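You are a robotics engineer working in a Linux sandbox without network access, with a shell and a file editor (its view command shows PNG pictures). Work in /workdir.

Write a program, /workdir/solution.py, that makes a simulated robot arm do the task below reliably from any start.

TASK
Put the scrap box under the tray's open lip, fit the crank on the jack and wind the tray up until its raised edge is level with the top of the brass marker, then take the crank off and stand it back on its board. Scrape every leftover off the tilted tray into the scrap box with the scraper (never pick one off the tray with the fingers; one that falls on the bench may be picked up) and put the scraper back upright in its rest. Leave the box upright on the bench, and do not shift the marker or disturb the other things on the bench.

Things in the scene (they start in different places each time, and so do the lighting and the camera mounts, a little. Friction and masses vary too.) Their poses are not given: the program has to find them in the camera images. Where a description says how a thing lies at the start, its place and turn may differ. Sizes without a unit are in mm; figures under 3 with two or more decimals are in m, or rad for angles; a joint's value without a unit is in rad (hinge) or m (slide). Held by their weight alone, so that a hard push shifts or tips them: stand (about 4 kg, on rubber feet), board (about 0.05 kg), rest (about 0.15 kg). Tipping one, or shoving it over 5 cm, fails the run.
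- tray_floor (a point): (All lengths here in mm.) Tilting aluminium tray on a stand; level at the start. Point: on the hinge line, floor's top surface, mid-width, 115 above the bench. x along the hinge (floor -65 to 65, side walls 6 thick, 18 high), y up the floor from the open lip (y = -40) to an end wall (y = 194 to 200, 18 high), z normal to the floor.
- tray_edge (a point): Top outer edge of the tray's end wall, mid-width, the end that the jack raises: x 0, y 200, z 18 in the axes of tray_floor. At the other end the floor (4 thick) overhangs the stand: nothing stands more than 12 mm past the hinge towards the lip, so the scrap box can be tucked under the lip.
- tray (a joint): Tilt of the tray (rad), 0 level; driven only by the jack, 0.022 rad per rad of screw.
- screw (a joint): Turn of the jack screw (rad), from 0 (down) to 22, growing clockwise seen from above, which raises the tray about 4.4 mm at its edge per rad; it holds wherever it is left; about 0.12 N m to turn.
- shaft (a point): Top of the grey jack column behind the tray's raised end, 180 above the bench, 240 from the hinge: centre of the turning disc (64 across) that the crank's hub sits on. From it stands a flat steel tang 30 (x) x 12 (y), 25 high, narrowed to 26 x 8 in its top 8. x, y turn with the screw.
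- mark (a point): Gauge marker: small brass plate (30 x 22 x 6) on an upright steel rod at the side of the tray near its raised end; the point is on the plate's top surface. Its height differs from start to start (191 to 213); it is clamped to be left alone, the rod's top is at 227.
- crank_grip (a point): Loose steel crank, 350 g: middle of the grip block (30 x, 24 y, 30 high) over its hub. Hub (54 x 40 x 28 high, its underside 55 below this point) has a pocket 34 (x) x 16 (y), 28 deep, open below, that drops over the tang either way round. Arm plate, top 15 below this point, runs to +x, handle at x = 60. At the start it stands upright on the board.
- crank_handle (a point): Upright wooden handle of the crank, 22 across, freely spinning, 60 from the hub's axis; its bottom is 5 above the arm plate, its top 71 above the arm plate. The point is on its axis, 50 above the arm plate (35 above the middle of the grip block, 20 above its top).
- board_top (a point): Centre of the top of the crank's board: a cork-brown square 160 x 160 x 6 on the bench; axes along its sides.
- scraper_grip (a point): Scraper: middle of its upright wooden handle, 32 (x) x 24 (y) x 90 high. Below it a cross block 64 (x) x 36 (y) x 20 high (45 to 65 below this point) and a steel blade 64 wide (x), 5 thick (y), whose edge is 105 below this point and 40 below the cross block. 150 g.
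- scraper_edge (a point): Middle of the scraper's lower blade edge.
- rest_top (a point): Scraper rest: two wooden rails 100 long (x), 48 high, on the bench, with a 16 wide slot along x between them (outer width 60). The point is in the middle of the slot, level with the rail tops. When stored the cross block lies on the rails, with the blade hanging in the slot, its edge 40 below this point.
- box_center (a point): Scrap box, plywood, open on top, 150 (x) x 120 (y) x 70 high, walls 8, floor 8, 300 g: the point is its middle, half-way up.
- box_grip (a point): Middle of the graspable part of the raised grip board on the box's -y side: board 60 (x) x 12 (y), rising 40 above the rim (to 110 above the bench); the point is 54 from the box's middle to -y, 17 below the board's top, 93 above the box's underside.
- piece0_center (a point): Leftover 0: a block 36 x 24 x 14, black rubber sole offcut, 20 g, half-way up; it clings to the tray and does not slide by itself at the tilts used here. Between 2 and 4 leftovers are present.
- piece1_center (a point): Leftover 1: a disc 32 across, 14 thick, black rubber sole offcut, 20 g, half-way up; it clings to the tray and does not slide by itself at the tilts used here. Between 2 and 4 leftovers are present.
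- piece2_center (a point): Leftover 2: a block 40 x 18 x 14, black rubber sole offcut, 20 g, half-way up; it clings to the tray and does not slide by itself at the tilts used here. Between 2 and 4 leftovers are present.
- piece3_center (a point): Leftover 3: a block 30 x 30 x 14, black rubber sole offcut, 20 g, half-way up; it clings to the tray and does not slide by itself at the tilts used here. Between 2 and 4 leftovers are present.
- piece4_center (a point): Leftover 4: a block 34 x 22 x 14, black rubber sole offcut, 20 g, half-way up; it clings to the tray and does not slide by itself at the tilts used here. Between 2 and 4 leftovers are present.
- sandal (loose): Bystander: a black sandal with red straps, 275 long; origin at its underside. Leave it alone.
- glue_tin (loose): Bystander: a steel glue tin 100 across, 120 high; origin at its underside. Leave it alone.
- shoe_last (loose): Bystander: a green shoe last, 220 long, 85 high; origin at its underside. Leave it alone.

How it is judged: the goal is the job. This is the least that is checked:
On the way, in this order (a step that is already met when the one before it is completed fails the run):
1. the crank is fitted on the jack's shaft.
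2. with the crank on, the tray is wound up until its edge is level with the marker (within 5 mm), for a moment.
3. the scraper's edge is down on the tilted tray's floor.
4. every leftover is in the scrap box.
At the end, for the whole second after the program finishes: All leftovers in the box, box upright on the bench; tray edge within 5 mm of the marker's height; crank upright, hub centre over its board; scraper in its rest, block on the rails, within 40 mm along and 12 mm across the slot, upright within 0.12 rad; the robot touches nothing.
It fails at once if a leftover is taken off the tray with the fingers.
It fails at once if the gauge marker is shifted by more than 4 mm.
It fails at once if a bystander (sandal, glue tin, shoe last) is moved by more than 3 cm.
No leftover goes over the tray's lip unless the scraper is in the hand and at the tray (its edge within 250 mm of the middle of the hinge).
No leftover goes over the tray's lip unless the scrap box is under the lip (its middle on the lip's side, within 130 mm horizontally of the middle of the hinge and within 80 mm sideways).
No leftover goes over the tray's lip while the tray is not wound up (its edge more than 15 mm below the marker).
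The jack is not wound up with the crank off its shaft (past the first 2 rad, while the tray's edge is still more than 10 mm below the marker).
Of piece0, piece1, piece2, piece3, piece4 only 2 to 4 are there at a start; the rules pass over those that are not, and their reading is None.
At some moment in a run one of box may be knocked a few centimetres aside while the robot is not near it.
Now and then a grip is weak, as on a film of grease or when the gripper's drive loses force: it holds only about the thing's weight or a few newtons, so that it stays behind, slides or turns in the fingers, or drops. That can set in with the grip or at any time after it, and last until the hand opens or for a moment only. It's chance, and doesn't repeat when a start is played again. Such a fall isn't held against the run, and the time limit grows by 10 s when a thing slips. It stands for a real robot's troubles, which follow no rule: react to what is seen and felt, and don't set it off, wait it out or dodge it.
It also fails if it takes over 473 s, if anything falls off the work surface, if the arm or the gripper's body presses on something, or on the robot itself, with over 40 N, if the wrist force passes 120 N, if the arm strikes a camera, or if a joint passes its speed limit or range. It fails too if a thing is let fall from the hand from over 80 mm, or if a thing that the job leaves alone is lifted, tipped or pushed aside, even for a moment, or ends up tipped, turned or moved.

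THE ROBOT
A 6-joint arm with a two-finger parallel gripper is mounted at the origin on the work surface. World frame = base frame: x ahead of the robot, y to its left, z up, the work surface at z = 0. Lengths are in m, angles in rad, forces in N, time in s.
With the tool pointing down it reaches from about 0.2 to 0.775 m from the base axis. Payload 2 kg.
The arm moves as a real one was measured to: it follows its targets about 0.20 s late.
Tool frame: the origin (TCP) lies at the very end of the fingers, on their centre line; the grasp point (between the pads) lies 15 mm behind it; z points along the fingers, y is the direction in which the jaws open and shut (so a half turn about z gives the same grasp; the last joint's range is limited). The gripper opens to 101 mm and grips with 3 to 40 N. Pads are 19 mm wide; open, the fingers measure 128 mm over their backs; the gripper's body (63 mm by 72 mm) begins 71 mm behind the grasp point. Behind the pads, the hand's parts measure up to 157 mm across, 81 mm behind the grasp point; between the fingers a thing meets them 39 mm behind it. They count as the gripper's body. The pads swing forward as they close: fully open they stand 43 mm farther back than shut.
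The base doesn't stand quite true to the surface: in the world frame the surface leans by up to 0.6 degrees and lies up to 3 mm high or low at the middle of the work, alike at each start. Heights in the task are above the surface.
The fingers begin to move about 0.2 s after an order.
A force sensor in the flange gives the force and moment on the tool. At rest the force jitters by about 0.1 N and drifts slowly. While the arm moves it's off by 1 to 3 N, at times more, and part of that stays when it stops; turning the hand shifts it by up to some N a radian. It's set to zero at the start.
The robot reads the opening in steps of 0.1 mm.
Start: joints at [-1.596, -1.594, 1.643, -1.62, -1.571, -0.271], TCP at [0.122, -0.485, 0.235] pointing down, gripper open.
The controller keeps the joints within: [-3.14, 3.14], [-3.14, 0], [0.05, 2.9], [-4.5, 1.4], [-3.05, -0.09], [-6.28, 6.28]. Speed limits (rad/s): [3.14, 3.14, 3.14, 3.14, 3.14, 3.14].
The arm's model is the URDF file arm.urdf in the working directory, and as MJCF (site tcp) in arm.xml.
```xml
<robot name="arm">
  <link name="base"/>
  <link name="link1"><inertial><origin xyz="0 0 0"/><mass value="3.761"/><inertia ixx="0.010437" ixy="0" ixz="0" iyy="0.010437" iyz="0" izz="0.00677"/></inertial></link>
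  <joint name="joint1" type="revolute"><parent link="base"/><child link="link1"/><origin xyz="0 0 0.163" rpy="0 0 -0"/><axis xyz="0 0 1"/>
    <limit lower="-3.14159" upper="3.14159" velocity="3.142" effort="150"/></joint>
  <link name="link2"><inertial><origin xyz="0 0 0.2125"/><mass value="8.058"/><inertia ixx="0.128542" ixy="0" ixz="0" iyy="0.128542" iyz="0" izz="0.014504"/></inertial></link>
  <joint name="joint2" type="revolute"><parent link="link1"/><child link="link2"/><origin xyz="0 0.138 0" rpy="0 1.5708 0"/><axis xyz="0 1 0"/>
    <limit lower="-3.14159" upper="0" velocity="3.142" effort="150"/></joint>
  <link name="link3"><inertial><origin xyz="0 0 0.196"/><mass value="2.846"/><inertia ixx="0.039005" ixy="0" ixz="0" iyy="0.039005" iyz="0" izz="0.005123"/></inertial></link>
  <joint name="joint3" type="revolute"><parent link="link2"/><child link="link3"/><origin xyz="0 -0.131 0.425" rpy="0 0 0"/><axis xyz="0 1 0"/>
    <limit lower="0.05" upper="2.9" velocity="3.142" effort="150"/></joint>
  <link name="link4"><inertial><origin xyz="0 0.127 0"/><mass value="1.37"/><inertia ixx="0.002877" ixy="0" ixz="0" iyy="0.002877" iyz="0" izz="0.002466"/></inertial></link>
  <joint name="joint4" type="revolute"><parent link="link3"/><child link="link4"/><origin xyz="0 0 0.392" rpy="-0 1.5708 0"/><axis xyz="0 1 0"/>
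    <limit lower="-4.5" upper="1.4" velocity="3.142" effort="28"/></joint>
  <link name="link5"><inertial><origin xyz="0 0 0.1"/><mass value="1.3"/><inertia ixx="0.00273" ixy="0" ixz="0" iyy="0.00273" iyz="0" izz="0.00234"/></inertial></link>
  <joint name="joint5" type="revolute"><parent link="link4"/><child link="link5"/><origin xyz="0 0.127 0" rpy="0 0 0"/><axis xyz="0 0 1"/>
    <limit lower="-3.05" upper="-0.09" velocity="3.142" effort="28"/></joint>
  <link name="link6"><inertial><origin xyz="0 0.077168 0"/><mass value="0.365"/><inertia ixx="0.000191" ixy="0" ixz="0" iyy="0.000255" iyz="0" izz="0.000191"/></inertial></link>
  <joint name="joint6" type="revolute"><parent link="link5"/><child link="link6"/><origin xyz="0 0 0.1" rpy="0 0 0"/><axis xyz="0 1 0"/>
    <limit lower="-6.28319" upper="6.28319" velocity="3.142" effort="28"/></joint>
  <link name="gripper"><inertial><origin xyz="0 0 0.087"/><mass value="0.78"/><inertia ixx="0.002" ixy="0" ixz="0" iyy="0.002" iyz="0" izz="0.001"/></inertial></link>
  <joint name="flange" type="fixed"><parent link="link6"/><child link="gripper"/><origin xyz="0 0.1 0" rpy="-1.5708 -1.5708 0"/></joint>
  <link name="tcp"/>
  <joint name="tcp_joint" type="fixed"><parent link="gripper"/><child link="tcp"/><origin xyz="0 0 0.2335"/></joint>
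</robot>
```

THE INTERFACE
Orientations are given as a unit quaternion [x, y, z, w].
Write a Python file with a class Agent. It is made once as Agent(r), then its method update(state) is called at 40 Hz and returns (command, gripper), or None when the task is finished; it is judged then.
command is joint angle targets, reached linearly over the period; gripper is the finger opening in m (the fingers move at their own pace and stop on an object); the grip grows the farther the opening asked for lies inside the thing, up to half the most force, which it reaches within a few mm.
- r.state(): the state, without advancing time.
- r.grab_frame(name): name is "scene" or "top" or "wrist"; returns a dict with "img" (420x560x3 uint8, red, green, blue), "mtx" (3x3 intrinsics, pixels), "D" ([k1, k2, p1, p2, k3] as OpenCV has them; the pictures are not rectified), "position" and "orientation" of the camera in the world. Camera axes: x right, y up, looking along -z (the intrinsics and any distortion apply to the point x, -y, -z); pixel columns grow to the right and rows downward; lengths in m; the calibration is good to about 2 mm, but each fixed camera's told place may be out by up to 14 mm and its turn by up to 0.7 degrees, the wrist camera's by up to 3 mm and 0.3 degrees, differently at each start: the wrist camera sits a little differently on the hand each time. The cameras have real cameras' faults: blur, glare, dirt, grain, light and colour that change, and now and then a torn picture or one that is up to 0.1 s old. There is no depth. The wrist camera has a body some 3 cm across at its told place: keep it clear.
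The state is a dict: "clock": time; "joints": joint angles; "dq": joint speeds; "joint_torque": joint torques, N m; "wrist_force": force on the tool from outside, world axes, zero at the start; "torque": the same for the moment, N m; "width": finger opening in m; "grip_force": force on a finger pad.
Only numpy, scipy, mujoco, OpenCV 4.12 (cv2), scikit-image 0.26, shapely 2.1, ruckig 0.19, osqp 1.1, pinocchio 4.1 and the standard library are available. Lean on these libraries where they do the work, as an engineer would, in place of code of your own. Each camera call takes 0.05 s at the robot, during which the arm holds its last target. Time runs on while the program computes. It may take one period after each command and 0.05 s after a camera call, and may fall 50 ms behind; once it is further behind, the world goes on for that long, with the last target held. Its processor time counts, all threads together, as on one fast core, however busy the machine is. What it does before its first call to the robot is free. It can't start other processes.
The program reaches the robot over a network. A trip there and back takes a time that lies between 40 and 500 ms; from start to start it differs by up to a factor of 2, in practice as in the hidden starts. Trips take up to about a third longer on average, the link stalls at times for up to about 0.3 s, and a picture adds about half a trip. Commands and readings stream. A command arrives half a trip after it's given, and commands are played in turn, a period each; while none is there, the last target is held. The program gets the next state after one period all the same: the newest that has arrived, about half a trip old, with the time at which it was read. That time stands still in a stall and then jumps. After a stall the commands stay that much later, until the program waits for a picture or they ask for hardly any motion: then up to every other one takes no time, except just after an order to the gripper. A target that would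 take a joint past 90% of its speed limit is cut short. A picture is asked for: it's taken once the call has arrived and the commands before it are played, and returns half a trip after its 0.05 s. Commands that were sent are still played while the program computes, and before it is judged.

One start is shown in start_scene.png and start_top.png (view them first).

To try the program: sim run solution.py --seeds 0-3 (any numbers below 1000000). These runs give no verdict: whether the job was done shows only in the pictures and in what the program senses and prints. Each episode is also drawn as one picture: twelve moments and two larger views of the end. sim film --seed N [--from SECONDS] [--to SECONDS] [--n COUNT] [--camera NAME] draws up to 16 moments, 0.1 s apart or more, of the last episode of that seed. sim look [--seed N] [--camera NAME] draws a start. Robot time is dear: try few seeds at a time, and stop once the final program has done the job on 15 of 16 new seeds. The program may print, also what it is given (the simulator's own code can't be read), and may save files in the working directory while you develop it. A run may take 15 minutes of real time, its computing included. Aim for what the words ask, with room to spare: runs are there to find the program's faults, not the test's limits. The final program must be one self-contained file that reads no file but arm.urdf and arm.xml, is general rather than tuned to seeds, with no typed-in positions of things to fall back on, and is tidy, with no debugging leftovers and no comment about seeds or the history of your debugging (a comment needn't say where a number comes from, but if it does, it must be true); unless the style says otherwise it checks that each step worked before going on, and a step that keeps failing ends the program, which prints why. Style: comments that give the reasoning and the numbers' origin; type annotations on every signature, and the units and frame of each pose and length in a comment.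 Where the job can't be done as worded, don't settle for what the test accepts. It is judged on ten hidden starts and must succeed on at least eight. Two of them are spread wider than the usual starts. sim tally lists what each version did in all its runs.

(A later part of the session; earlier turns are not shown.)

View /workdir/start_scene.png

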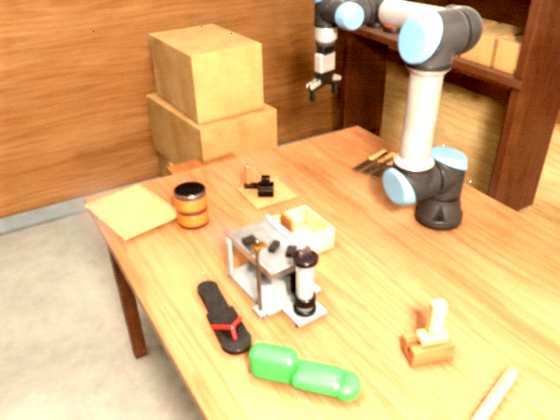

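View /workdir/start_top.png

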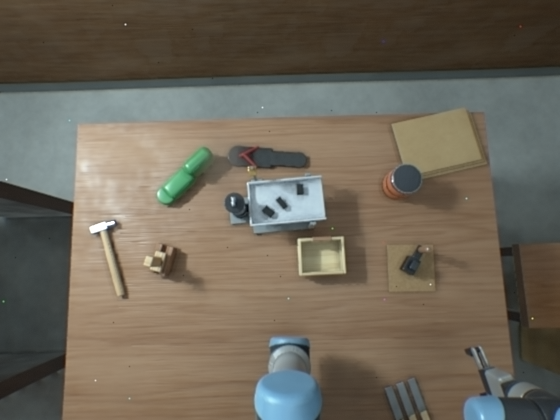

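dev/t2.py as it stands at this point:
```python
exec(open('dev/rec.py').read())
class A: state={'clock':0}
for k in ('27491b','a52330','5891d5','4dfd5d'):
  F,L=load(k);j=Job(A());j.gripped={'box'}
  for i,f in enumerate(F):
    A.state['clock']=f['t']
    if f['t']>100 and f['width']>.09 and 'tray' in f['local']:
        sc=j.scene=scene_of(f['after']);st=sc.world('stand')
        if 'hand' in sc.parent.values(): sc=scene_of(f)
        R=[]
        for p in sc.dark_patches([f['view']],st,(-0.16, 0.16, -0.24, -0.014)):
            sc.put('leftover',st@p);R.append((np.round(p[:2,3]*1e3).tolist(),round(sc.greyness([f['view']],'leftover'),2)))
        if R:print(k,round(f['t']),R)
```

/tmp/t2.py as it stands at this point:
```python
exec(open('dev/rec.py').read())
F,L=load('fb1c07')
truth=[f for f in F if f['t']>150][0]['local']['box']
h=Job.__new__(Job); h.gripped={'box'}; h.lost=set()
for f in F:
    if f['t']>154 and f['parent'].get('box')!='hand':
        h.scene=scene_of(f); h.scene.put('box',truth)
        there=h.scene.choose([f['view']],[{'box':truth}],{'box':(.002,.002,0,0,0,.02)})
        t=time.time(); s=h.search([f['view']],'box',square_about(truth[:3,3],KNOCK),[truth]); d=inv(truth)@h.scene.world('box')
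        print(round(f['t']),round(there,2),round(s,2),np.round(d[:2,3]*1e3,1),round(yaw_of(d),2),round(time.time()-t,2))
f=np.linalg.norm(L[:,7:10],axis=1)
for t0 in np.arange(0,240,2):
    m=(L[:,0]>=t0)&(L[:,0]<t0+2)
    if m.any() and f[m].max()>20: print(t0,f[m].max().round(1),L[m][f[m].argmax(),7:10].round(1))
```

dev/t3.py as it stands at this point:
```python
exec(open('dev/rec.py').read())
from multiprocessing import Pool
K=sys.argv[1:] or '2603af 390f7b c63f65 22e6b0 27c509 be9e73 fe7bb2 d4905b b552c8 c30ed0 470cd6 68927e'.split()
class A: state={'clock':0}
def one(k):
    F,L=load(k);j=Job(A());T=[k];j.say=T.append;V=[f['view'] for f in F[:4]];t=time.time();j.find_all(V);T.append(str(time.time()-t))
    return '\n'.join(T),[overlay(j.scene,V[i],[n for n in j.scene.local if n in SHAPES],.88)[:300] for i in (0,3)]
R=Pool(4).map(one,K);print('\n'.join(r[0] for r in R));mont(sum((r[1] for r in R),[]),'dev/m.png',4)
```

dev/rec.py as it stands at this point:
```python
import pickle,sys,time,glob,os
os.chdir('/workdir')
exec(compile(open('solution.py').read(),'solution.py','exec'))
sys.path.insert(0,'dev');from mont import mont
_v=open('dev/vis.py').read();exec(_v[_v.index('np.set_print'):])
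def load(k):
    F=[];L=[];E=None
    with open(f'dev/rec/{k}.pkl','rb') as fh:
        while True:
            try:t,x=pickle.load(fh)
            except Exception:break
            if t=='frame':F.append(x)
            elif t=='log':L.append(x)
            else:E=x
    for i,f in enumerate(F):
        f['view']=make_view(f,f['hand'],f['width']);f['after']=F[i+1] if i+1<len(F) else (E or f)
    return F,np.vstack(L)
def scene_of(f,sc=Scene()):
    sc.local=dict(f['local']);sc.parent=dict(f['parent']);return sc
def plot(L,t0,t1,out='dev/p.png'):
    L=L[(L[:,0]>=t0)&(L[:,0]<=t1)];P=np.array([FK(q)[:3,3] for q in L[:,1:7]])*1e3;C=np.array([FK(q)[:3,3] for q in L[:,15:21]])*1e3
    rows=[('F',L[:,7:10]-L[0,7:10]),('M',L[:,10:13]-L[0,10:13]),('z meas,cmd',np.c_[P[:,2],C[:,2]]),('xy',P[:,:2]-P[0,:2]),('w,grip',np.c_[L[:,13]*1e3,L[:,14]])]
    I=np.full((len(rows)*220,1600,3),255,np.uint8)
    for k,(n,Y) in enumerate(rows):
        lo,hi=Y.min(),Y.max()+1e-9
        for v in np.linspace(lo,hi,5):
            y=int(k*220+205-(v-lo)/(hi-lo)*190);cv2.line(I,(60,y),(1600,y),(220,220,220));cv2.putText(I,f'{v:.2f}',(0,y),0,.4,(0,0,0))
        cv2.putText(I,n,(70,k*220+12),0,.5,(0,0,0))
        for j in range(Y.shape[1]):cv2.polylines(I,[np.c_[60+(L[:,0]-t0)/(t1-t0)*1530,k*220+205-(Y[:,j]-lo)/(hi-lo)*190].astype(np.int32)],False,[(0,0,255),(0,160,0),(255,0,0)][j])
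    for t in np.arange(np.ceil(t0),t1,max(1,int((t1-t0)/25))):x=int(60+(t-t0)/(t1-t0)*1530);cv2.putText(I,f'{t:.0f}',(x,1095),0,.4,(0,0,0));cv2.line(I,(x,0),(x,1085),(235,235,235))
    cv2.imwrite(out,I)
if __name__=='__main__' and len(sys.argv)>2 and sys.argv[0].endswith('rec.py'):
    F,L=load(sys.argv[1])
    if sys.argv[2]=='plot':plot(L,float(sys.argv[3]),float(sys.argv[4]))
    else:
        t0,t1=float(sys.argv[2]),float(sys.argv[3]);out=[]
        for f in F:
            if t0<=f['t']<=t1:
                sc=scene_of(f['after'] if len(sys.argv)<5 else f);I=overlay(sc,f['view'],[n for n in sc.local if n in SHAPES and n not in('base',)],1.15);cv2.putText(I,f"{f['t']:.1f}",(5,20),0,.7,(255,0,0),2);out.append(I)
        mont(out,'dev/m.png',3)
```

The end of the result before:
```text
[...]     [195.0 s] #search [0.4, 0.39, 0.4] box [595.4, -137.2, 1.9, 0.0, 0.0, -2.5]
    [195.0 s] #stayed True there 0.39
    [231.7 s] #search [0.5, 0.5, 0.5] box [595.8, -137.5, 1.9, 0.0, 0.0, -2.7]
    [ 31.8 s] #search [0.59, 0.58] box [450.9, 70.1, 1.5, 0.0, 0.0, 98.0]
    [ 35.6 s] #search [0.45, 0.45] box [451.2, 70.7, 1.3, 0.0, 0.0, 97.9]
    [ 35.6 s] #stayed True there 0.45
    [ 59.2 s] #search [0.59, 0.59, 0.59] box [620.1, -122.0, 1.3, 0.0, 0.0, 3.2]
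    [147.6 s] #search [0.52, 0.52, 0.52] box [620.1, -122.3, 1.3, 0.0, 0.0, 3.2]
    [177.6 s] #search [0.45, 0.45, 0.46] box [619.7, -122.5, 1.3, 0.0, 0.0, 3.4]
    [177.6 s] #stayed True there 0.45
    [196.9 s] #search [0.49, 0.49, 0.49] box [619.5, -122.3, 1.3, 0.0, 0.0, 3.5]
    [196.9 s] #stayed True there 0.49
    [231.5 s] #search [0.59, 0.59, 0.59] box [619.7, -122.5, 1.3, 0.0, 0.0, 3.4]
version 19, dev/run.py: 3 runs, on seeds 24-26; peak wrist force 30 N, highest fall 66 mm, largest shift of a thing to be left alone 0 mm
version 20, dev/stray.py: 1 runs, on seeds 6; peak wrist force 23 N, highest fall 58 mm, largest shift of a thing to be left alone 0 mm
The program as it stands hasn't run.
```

```bash
cd /workdir && sed -n '/stow crank/,$p' dev/log_24.txt; python dev/rec.py 443633 178 326; tail -12 dev/log_stray.txt
```

View /workdir/pics/film_35_6.png

```text
    [163.5 s] stow crank: done
    [170.6 s] #search [0.41, 0.42, 0.41] box [621.4, -187.0, 2.2, 0.0, 0.0, 0.1]
    [175.7 s] #search [0.5, 0.5] scraper [408.3, -335.1, 12.4, 0.0, 0.0, 14.7]
    [175.7 s] #search [0.43, 0.42] rest [409.1, -333.7, 4.4, 0.0, 0.0, 15.8]
    [180.8 s] #see_load [0.47, 0.46] scraper firm 
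    [187.5 s] #see_load [0.37, 0.37] scraper firm 
    [199.6 s] #see_load [0.2, 0.26] scraper slipped [65.5, -0.1, -1.8, 0.0, -34.3, 0.0]
    [200.9 s] #see_load [0.2, 0.25] scraper slipped [81.8, -0.0, 11.7, 0.0, -42.2, 0.0]
    [200.9 s] setback: the scraper has slipped in the fingers
    [203.1 s] #see_load [0.25, 0.25] scraper firm 
    [207.3 s] #see_load [0.26, 0.47] scraper slipped [-69.4, -0.2, 44.8, 0.1, 42.2, -0.0]
    [223.6 s] #search [0.4, 0.41, 0.4] box [621.7, -186.8, 2.1, 0.0, 0.0, 0.4]
    [228.6 s] #search [0.53, 0.53] scraper [408.3, -332.2, 12.4, 0.0, 0.0, 16.1]
    [228.6 s] #search [0.43, 0.43] rest [409.2, -333.4, 4.4, 0.0, 0.0, 15.7]
    [233.9 s] #see_load [0.41, 0.41] scraper firm 
    [240.6 s] #see_load [0.36, 0.36] scraper firm 
    [253.1 s] #see_load [0.2, 0.26] scraper slipped [81.1, -0.0, 13.3, 0.0, -42.2, 0.0]
    [254.4 s] #see_load [0.2, 0.26] scraper slipped [81.0, -0.0, 13.0, 0.0, -42.1, 0.0]
    [254.4 s] setback: the scraper has slipped in the fingers
    [256.6 s] #see_load [0.25, 0.26] scraper firm 
    [260.9 s] #see_load [0.28, 0.49] scraper slipped [-68.9, -0.2, 44.1, 0.1, 41.9, -0.0]
    [277.1 s] #search [0.4, 0.4, 0.4] box [621.7, -186.4, 2.1, 0.0, 0.0, 0.6]
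    [282.0 s] #search [0.53, 0.53] scraper [408.5, -331.9, 12.4, 0.0, 0.0, 16.1]
    [282.0 s] #search [0.43, 0.43] rest [409.2, -333.4, 4.4, 0.0, 0.0, 15.8]
    [287.4 s] #see_load [0.47, 0.47] scraper firm 
    [294.0 s] #see_load [0.41, 0.41] scraper firm 
    [304.5 s] #see_load [0.26, 0.28] scraper firm 
    [304.5 s] #search [0.39, 0.39, 0.39] box [621.8, -186.5, 2.1, 0.0, 0.0, -0.2]
    [304.5 s] #stayed True there 0.38
    [310.1 s] #see_load [0.37, 0.47] scraper slipped [11.9, -0.2, -19.8, 0.0, -8.8, 0.0]
    [311.5 s] #see_load [0.37, 0.47] scraper slipped [11.8, -0.2, -19.0, 0.0, -9.0, 0.0]
    [311.5 s] setback: the scraper has slipped in the fingers
    [313.7 s] #see_load [0.48, 0.47] scraper firm 
    [318.6 s] setback: the scraper could not be gripped afresh
    [319.4 s] the scraper has left the fingers
    [326.3 s] #search [0.38, 0.37, 0.38] box [621.9, -186.7, 2.1, 0.0, 0.0, 0.3]
    [330.8 s] #search [0.57, 0.58] scraper [696.6, -96.1, 30.1, 74.9, 73.1, -62.7]
    [339.2 s] #search [0.37, 0.4] scraper [698.7, -189.9, 21.5, 68.9, -59.3, -74.8]
    [339.2 s] stopped: the scraper lies where the fingers cannot get at it
seed 24 drawn, picture: /workdir/pics/film_36_24.png
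1 run
    [203.4 s] #see_load [0.42, 0.43] scraper firm 
    [216.9 s] #search [0.49, 0.49] scraper [501.1, 335.0, 8.2, 0.0, 0.0, 163.0]
    [216.9 s] #search [0.47, 0.46] rest [502.5, 333.5, 0.2, 0.0, 0.0, 162.5]
    [221.6 s] the tray's edge is -1.6 mm from the marker's height
    [221.6 s] clear tray: done
    [221.6 s] #search [0.52, 0.52, 0.53] box [545.2, -201.9, 2.5, 0.0, 0.0, -2.2]
    [229.8 s] a leftover lies on the bench
    [238.8 s] setback: the grip was lost: the opening changed to 21 mm
    [247.5 s] #search [0.53, 0.53, 0.53] box [545.2, -201.9, 2.5, 0.0, 0.0, -2.4]
    [259.1 s] gather strays: done
seed 6 drawn, picture: /workdir/pics/film_35_6.png
1 run
```

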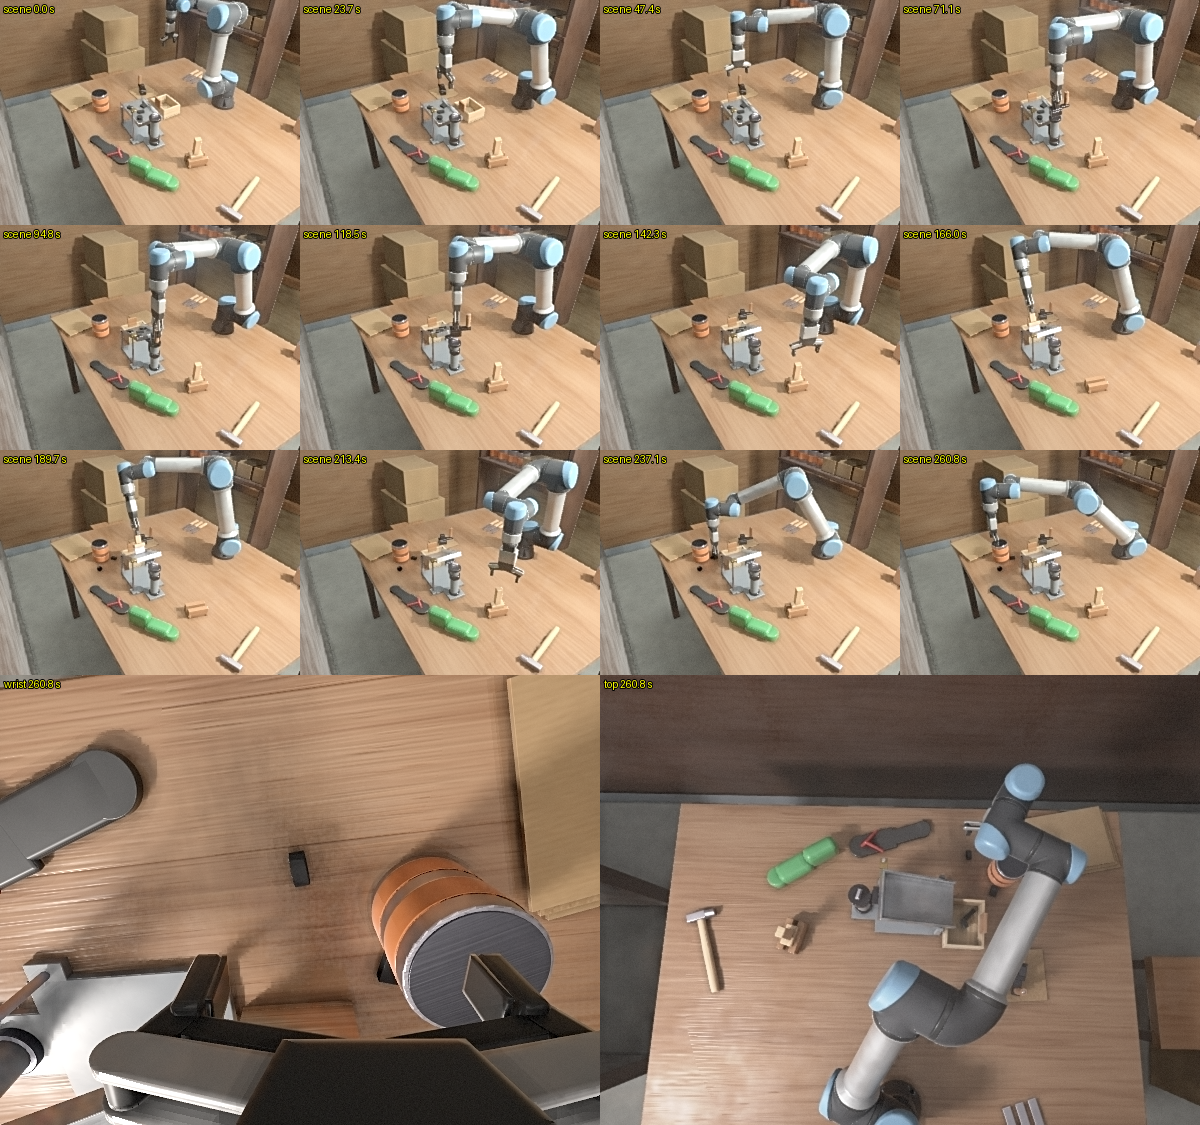

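```bash
cd /workdir && cat > /tmp/t2.py <<'E'
exec(open('dev/rec.py').read())
F,L=load('443633')
out=[]
for f in F:
    if any(abs(f['t']-t)<.3 for t in (187.5,199.6,203.1,207.3,304.5,310.1,313.7,330.8,339.2)):
        sc=scene_of(f); I=overlay(sc,f['view'],['scraper'],1.15);cv2.putText(I,f"{f['t']:.1f}",(5,20),0,.7,(255,0,0),2);out.append(I)
mont(out,'dev/m.png',3); plot(L,294,322)
E
python /tmp/t2.py; sim film --seed 24 --from 304 --to 322 --n 12 --camera scene
```

View /workdir/dev/m.png

View /workdir/dev/p.png

```text
picture: /workdir/pics/part_16_24.png
```

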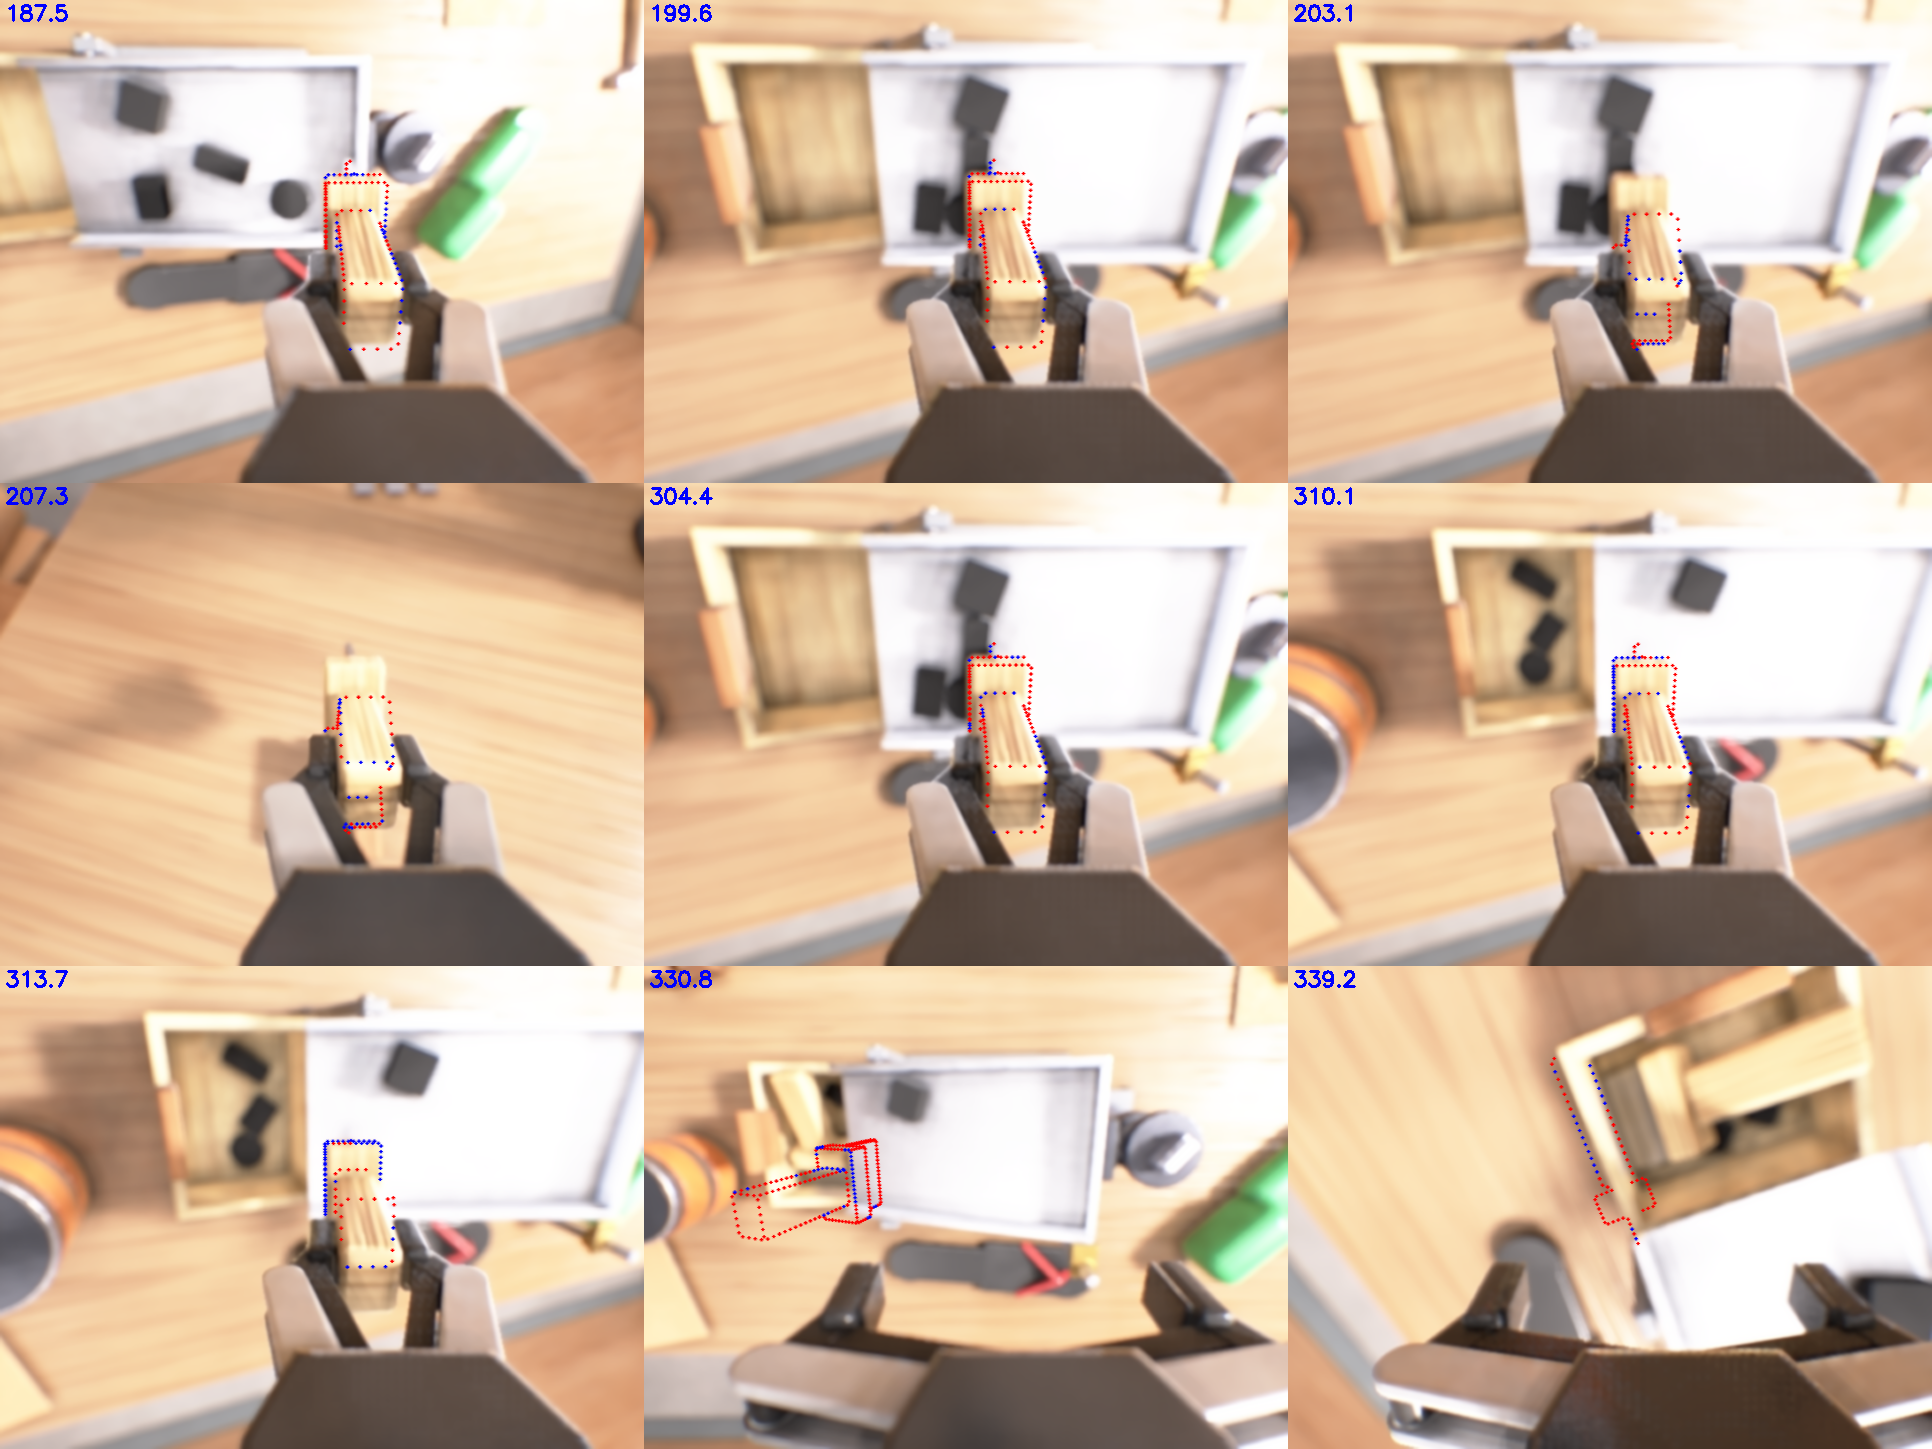

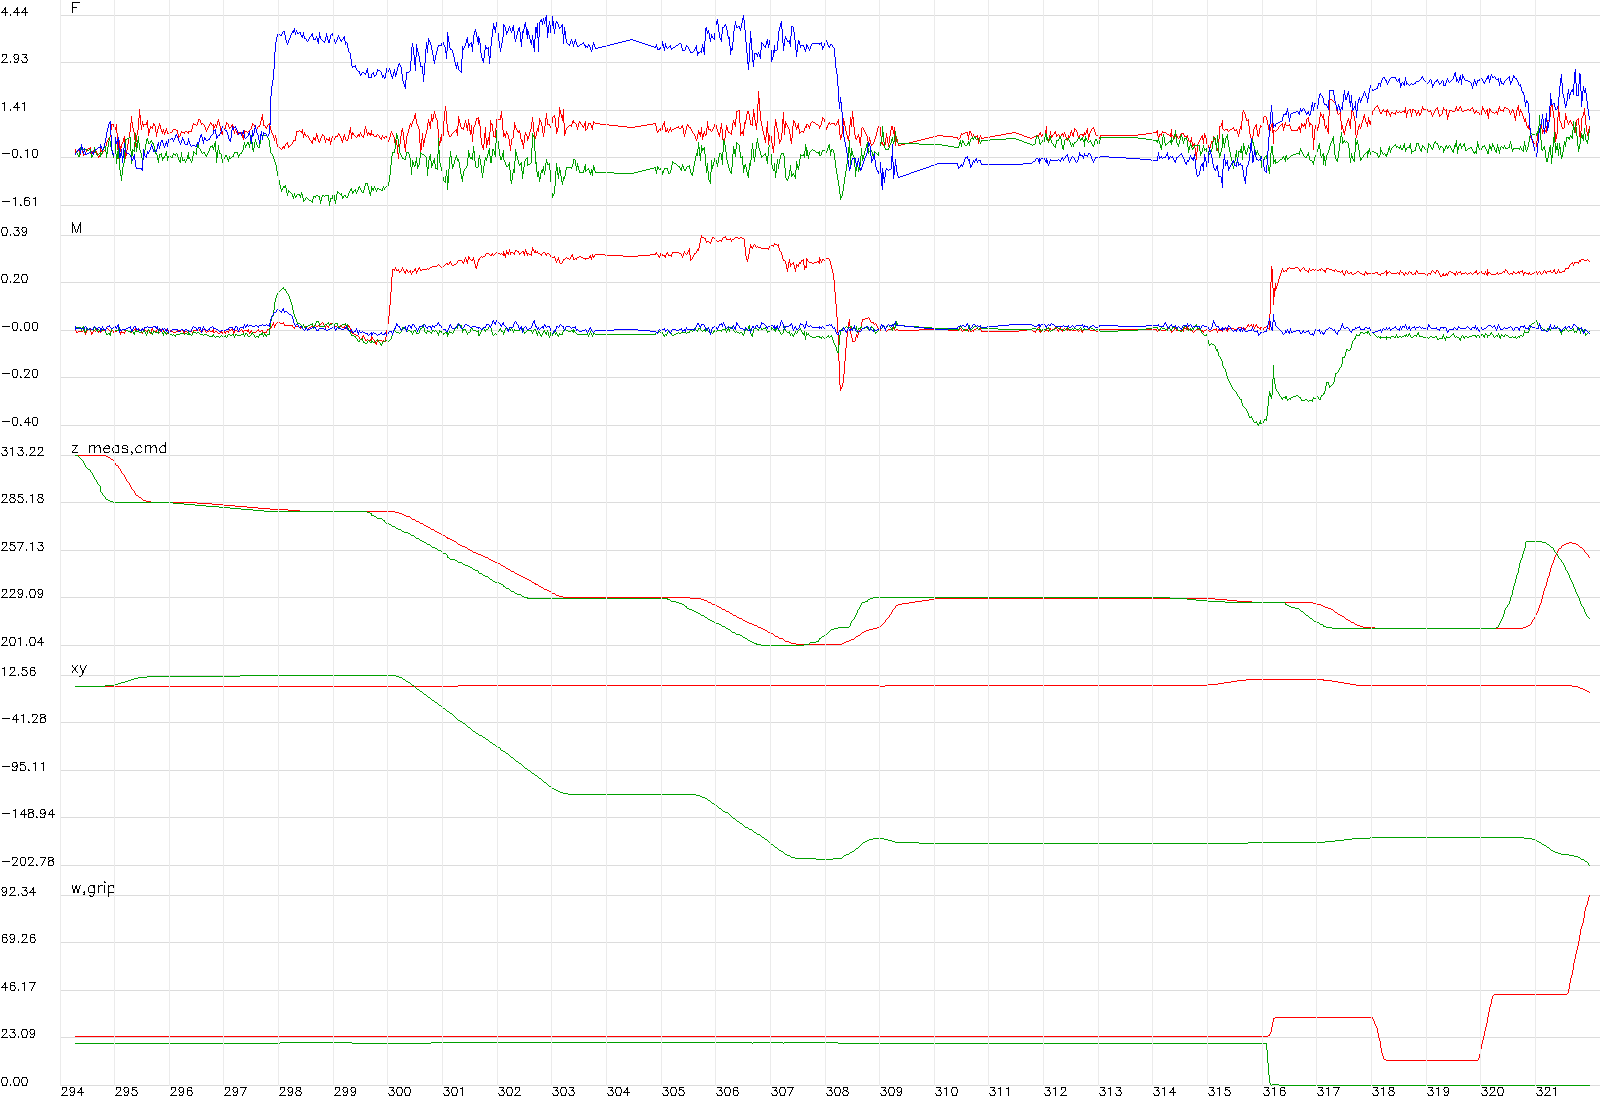

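```bash
cd /workdir && cat > /tmp/t3.py <<'E'
exec(open('dev/rec.py').read())
def outline(sc,view,poses):
    mask=np.zeros(view.image.shape[:2],np.uint8)
    for name,where in poses.items():
        for s in SHAPES[name]:
            c=s.centre+s.half*np.array(list(product((-1,1),repeat=3)))
            cv2.fillConvexPoly(mask,cv2.convexHull(project(view.matrix,apply(inv(sc.camera(view))@where,c)).astype(np.int32)),1)
    return mask
def feats(v):
    g=np.log(v.image.mean(axis=2)+20)
    dog=cv2.GaussianBlur(g,(0,0),1.2)-cv2.GaussianBlur(g,(0,0),4)
    t=cv2.GaussianBlur(v.tones,(0,0),1.0)
    dx,dy=cv2.Sobel(t,-1,1,0,scale=1/8),cv2.Sobel(t,-1,0,1,scale=1/8)
    xx,yy,xy=((a*b).sum(2) for a,b in((dx,dx),(dy,dy),(dx,dy)))
    w=1/(xx+yy+2.0**2)
    return dog[...,None], np.dstack([(xx-yy)*w,2*xy*w]), (yy*w)[...,None]
def ncc(a,b,m):
    a=a[m];b=b[m];a=a-a.mean(0);b=b-b.mean(0);return float((a*b).sum()/np.sqrt((a*a).sum()*(b*b).sum()))
R=[]
for k in ('443633','a09388','7e85f9','989516','46a371','858342','d4787c','e48ef4','eae102'):
    F,L=load(k);prev=None
    for f in F:
        n=next((n for n,p in f['parent'].items() if p=='hand'),None)
        if n is None or n=='box': prev=None;continue
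        sc=scene_of(f);v=f['view']
        if prev is not None:
            pv,m=prev;A=feats(pv);B=feats(v)
            r=[ncc(a,b,m) for a,b in zip(A,B)]
            sh=[max(ncc(a,np.roll(b,d,0),m) for d in (-12,-10,-8,-6,6,8,10,12)) for a,b in zip(A,B)]
            R.append(r+sh)
            if min(r)<.62 or k in('443633','a09388'): print(k,n,round(f['t']),np.round(r,2),np.round(sh,2))
        m=outline(sc,v,{n:sc.world(n,v.hand)})
        m=(cv2.erode(m,square(5))>0)&(sc.hand_mask(v)==0)
        prev=(v,m)
print(np.round(np.percentile(R,[0,5,25,50,95],axis=0),2))
E
python /tmp/t3.py
```

```text
443633 crank 96 [0.49 0.52 0.57] [0.23 0.34 0.34]
443633 crank 153 [0.84 0.77 0.82] [0.2  0.48 0.52]
443633 scraper 188 [0.35 0.43 0.44] [0.32 0.32 0.36]
443633 scraper 200 [0.69 0.89 0.93] [0.39 0.47 0.34]
443633 scraper 201 [1. 1. 1.] [0.51 0.49 0.37]
443633 scraper 203 [1. 1. 1.] [0.51 0.49 0.38]
443633 scraper 207 [0.68 0.72 0.73] [0.33 0.54 0.56]
443633 scraper 241 [0.32 0.41 0.44] [0.33 0.31 0.33]
443633 scraper 253 [0.69 0.88 0.93] [0.37 0.48 0.32]
443633 scraper 254 [1. 1. 1.] [0.5  0.49 0.36]
443633 scraper 257 [1. 1. 1.] [0.5  0.49 0.37]
443633 scraper 261 [0.71 0.73 0.74] [0.32 0.54 0.55]
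443633 scraper 294 [0.34 0.44 0.46] [0.32 0.33 0.36]
443633 scraper 304 [0.57 0.84 0.87] [0.32 0.51 0.42]
443633 scraper 310 [0.58 0.93 0.96] [0.21 0.47 0.32]
443633 scraper 311 [1. 1. 1.] [0.56 0.48 0.33]
443633 scraper 314 [1. 1. 1.] [0.56 0.48 0.34]
a09388 crank 95 [0.49 0.57 0.58] [0.27 0.42 0.33]
a09388 crank 172 [1. 1. 1.] [0.09 0.52 0.54]
a09388 crank 175 [1. 1. 1.] [0.09 0.52 0.54]
a09388 crank 198 [0.67 0.56 0.7 ] [0.07 0.4  0.5 ]
a09388 scraper 231 [0.69 0.74 0.78] [0.51 0.49 0.44]
a09388 scraper 246 [0.71 0.75 0.9 ] [0.44 0.43 0.42]
a09388 scraper 247 [1. 1. 1.] [0.54 0.54 0.4 ]
a09388 scraper 253 [0.86 0.88 0.95] [0.51 0.5  0.43]
a09388 scraper 256 [0.69 0.88 0.93] [0.38 0.47 0.38]
a09388 scraper 266 [0.15 0.43 0.67] [0.05 0.31 0.41]
a09388 scraper 273 [0.1  0.43 0.68] [0.07 0.29 0.35]
a09388 scraper 275 [0.94 0.93 0.93] [0.48 0.51 0.43]
a09388 scraper 280 [0.93 0.91 0.9 ] [0.54 0.52 0.43]
a09388 scraper 286 [-0.03 -0.08 -0.15] [-0.06 -0.05 -0.06]
a09388 scraper 358 [0.86 0.85 0.96] [0.38 0.72 0.8 ]
a09388 scraper 365 [0.91 0.89 0.94] [0.33 0.59 0.65]
7e85f9 crank 91 [0.62 0.71 0.67] [0.28 0.44 0.28]
7e85f9 scraper 185 [0.05 0.22 0.3 ] [0.01 0.21 0.27]
7e85f9 scraper 204 [0.55 0.92 0.94] [0.39 0.53 0.34]
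989516 scraper 163 [-0.07  0.33  0.44] [0.18 0.29 0.36]
989516 scraper 303 [0.51 0.72 0.7 ] [0.5  0.55 0.48]
989516 scraper 344 [0.57 0.7  0.68] [0.46 0.52 0.52]
989516 scraper 374 [0.54 0.71 0.7 ] [0.55 0.55 0.46]
989516 scraper 415 [0.57 0.7  0.7 ] [0.43 0.53 0.53]
989516 scraper 443 [0.53 0.71 0.71] [0.54 0.56 0.47]
46a371 crank 84 [0.32 0.61 0.6 ] [0.15 0.39 0.24]
46a371 scraper 171 [0.38 0.44 0.44] [0.27 0.35 0.38]
46a371 scraper 188 [0.56 0.93 0.97] [0.25 0.51 0.29]
46a371 scraper 218 [0.45 0.49 0.49] [0.23 0.4  0.38]
858342 crank 62 [0.42 0.51 0.57] [0.24 0.41 0.36]
858342 crank 118 [0.62 0.58 0.64] [0.15 0.36 0.38]
858342 scraper 194 [0.58 0.65 0.66] [0.44 0.48 0.45]
d4787c crank 68 [0.53 0.58 0.59] [0.23 0.38 0.35]
d4787c scraper 159 [-0.12  0.37  0.47] [-0.01  0.37  0.36]
d4787c scraper 209 [0.55 0.73 0.72] [0.3  0.54 0.49]
e48ef4 crank 73 [0.51 0.6  0.6 ] [0.27 0.44 0.4 ]
eae102 crank 76 [0.53 0.53 0.55] [0.13 0.38 0.32]
eae102 scraper 165 [0.6  0.42 0.4 ] [0.38 0.25 0.29]
eae102 scraper 213 [0.6  0.42 0.45] [0.34 0.23 0.17]
[[-0.12 -0.08 -0.15 -0.06 -0.05 -0.06]
 [ 0.32  0.42  0.44  0.09  0.31  0.27]
 [ 0.63  0.72  0.72  0.29  0.44  0.36]
 [ 0.79  0.89  0.93  0.43  0.5   0.42]
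 [ 1.    1.    1.    0.7   0.56  0.53]]
```

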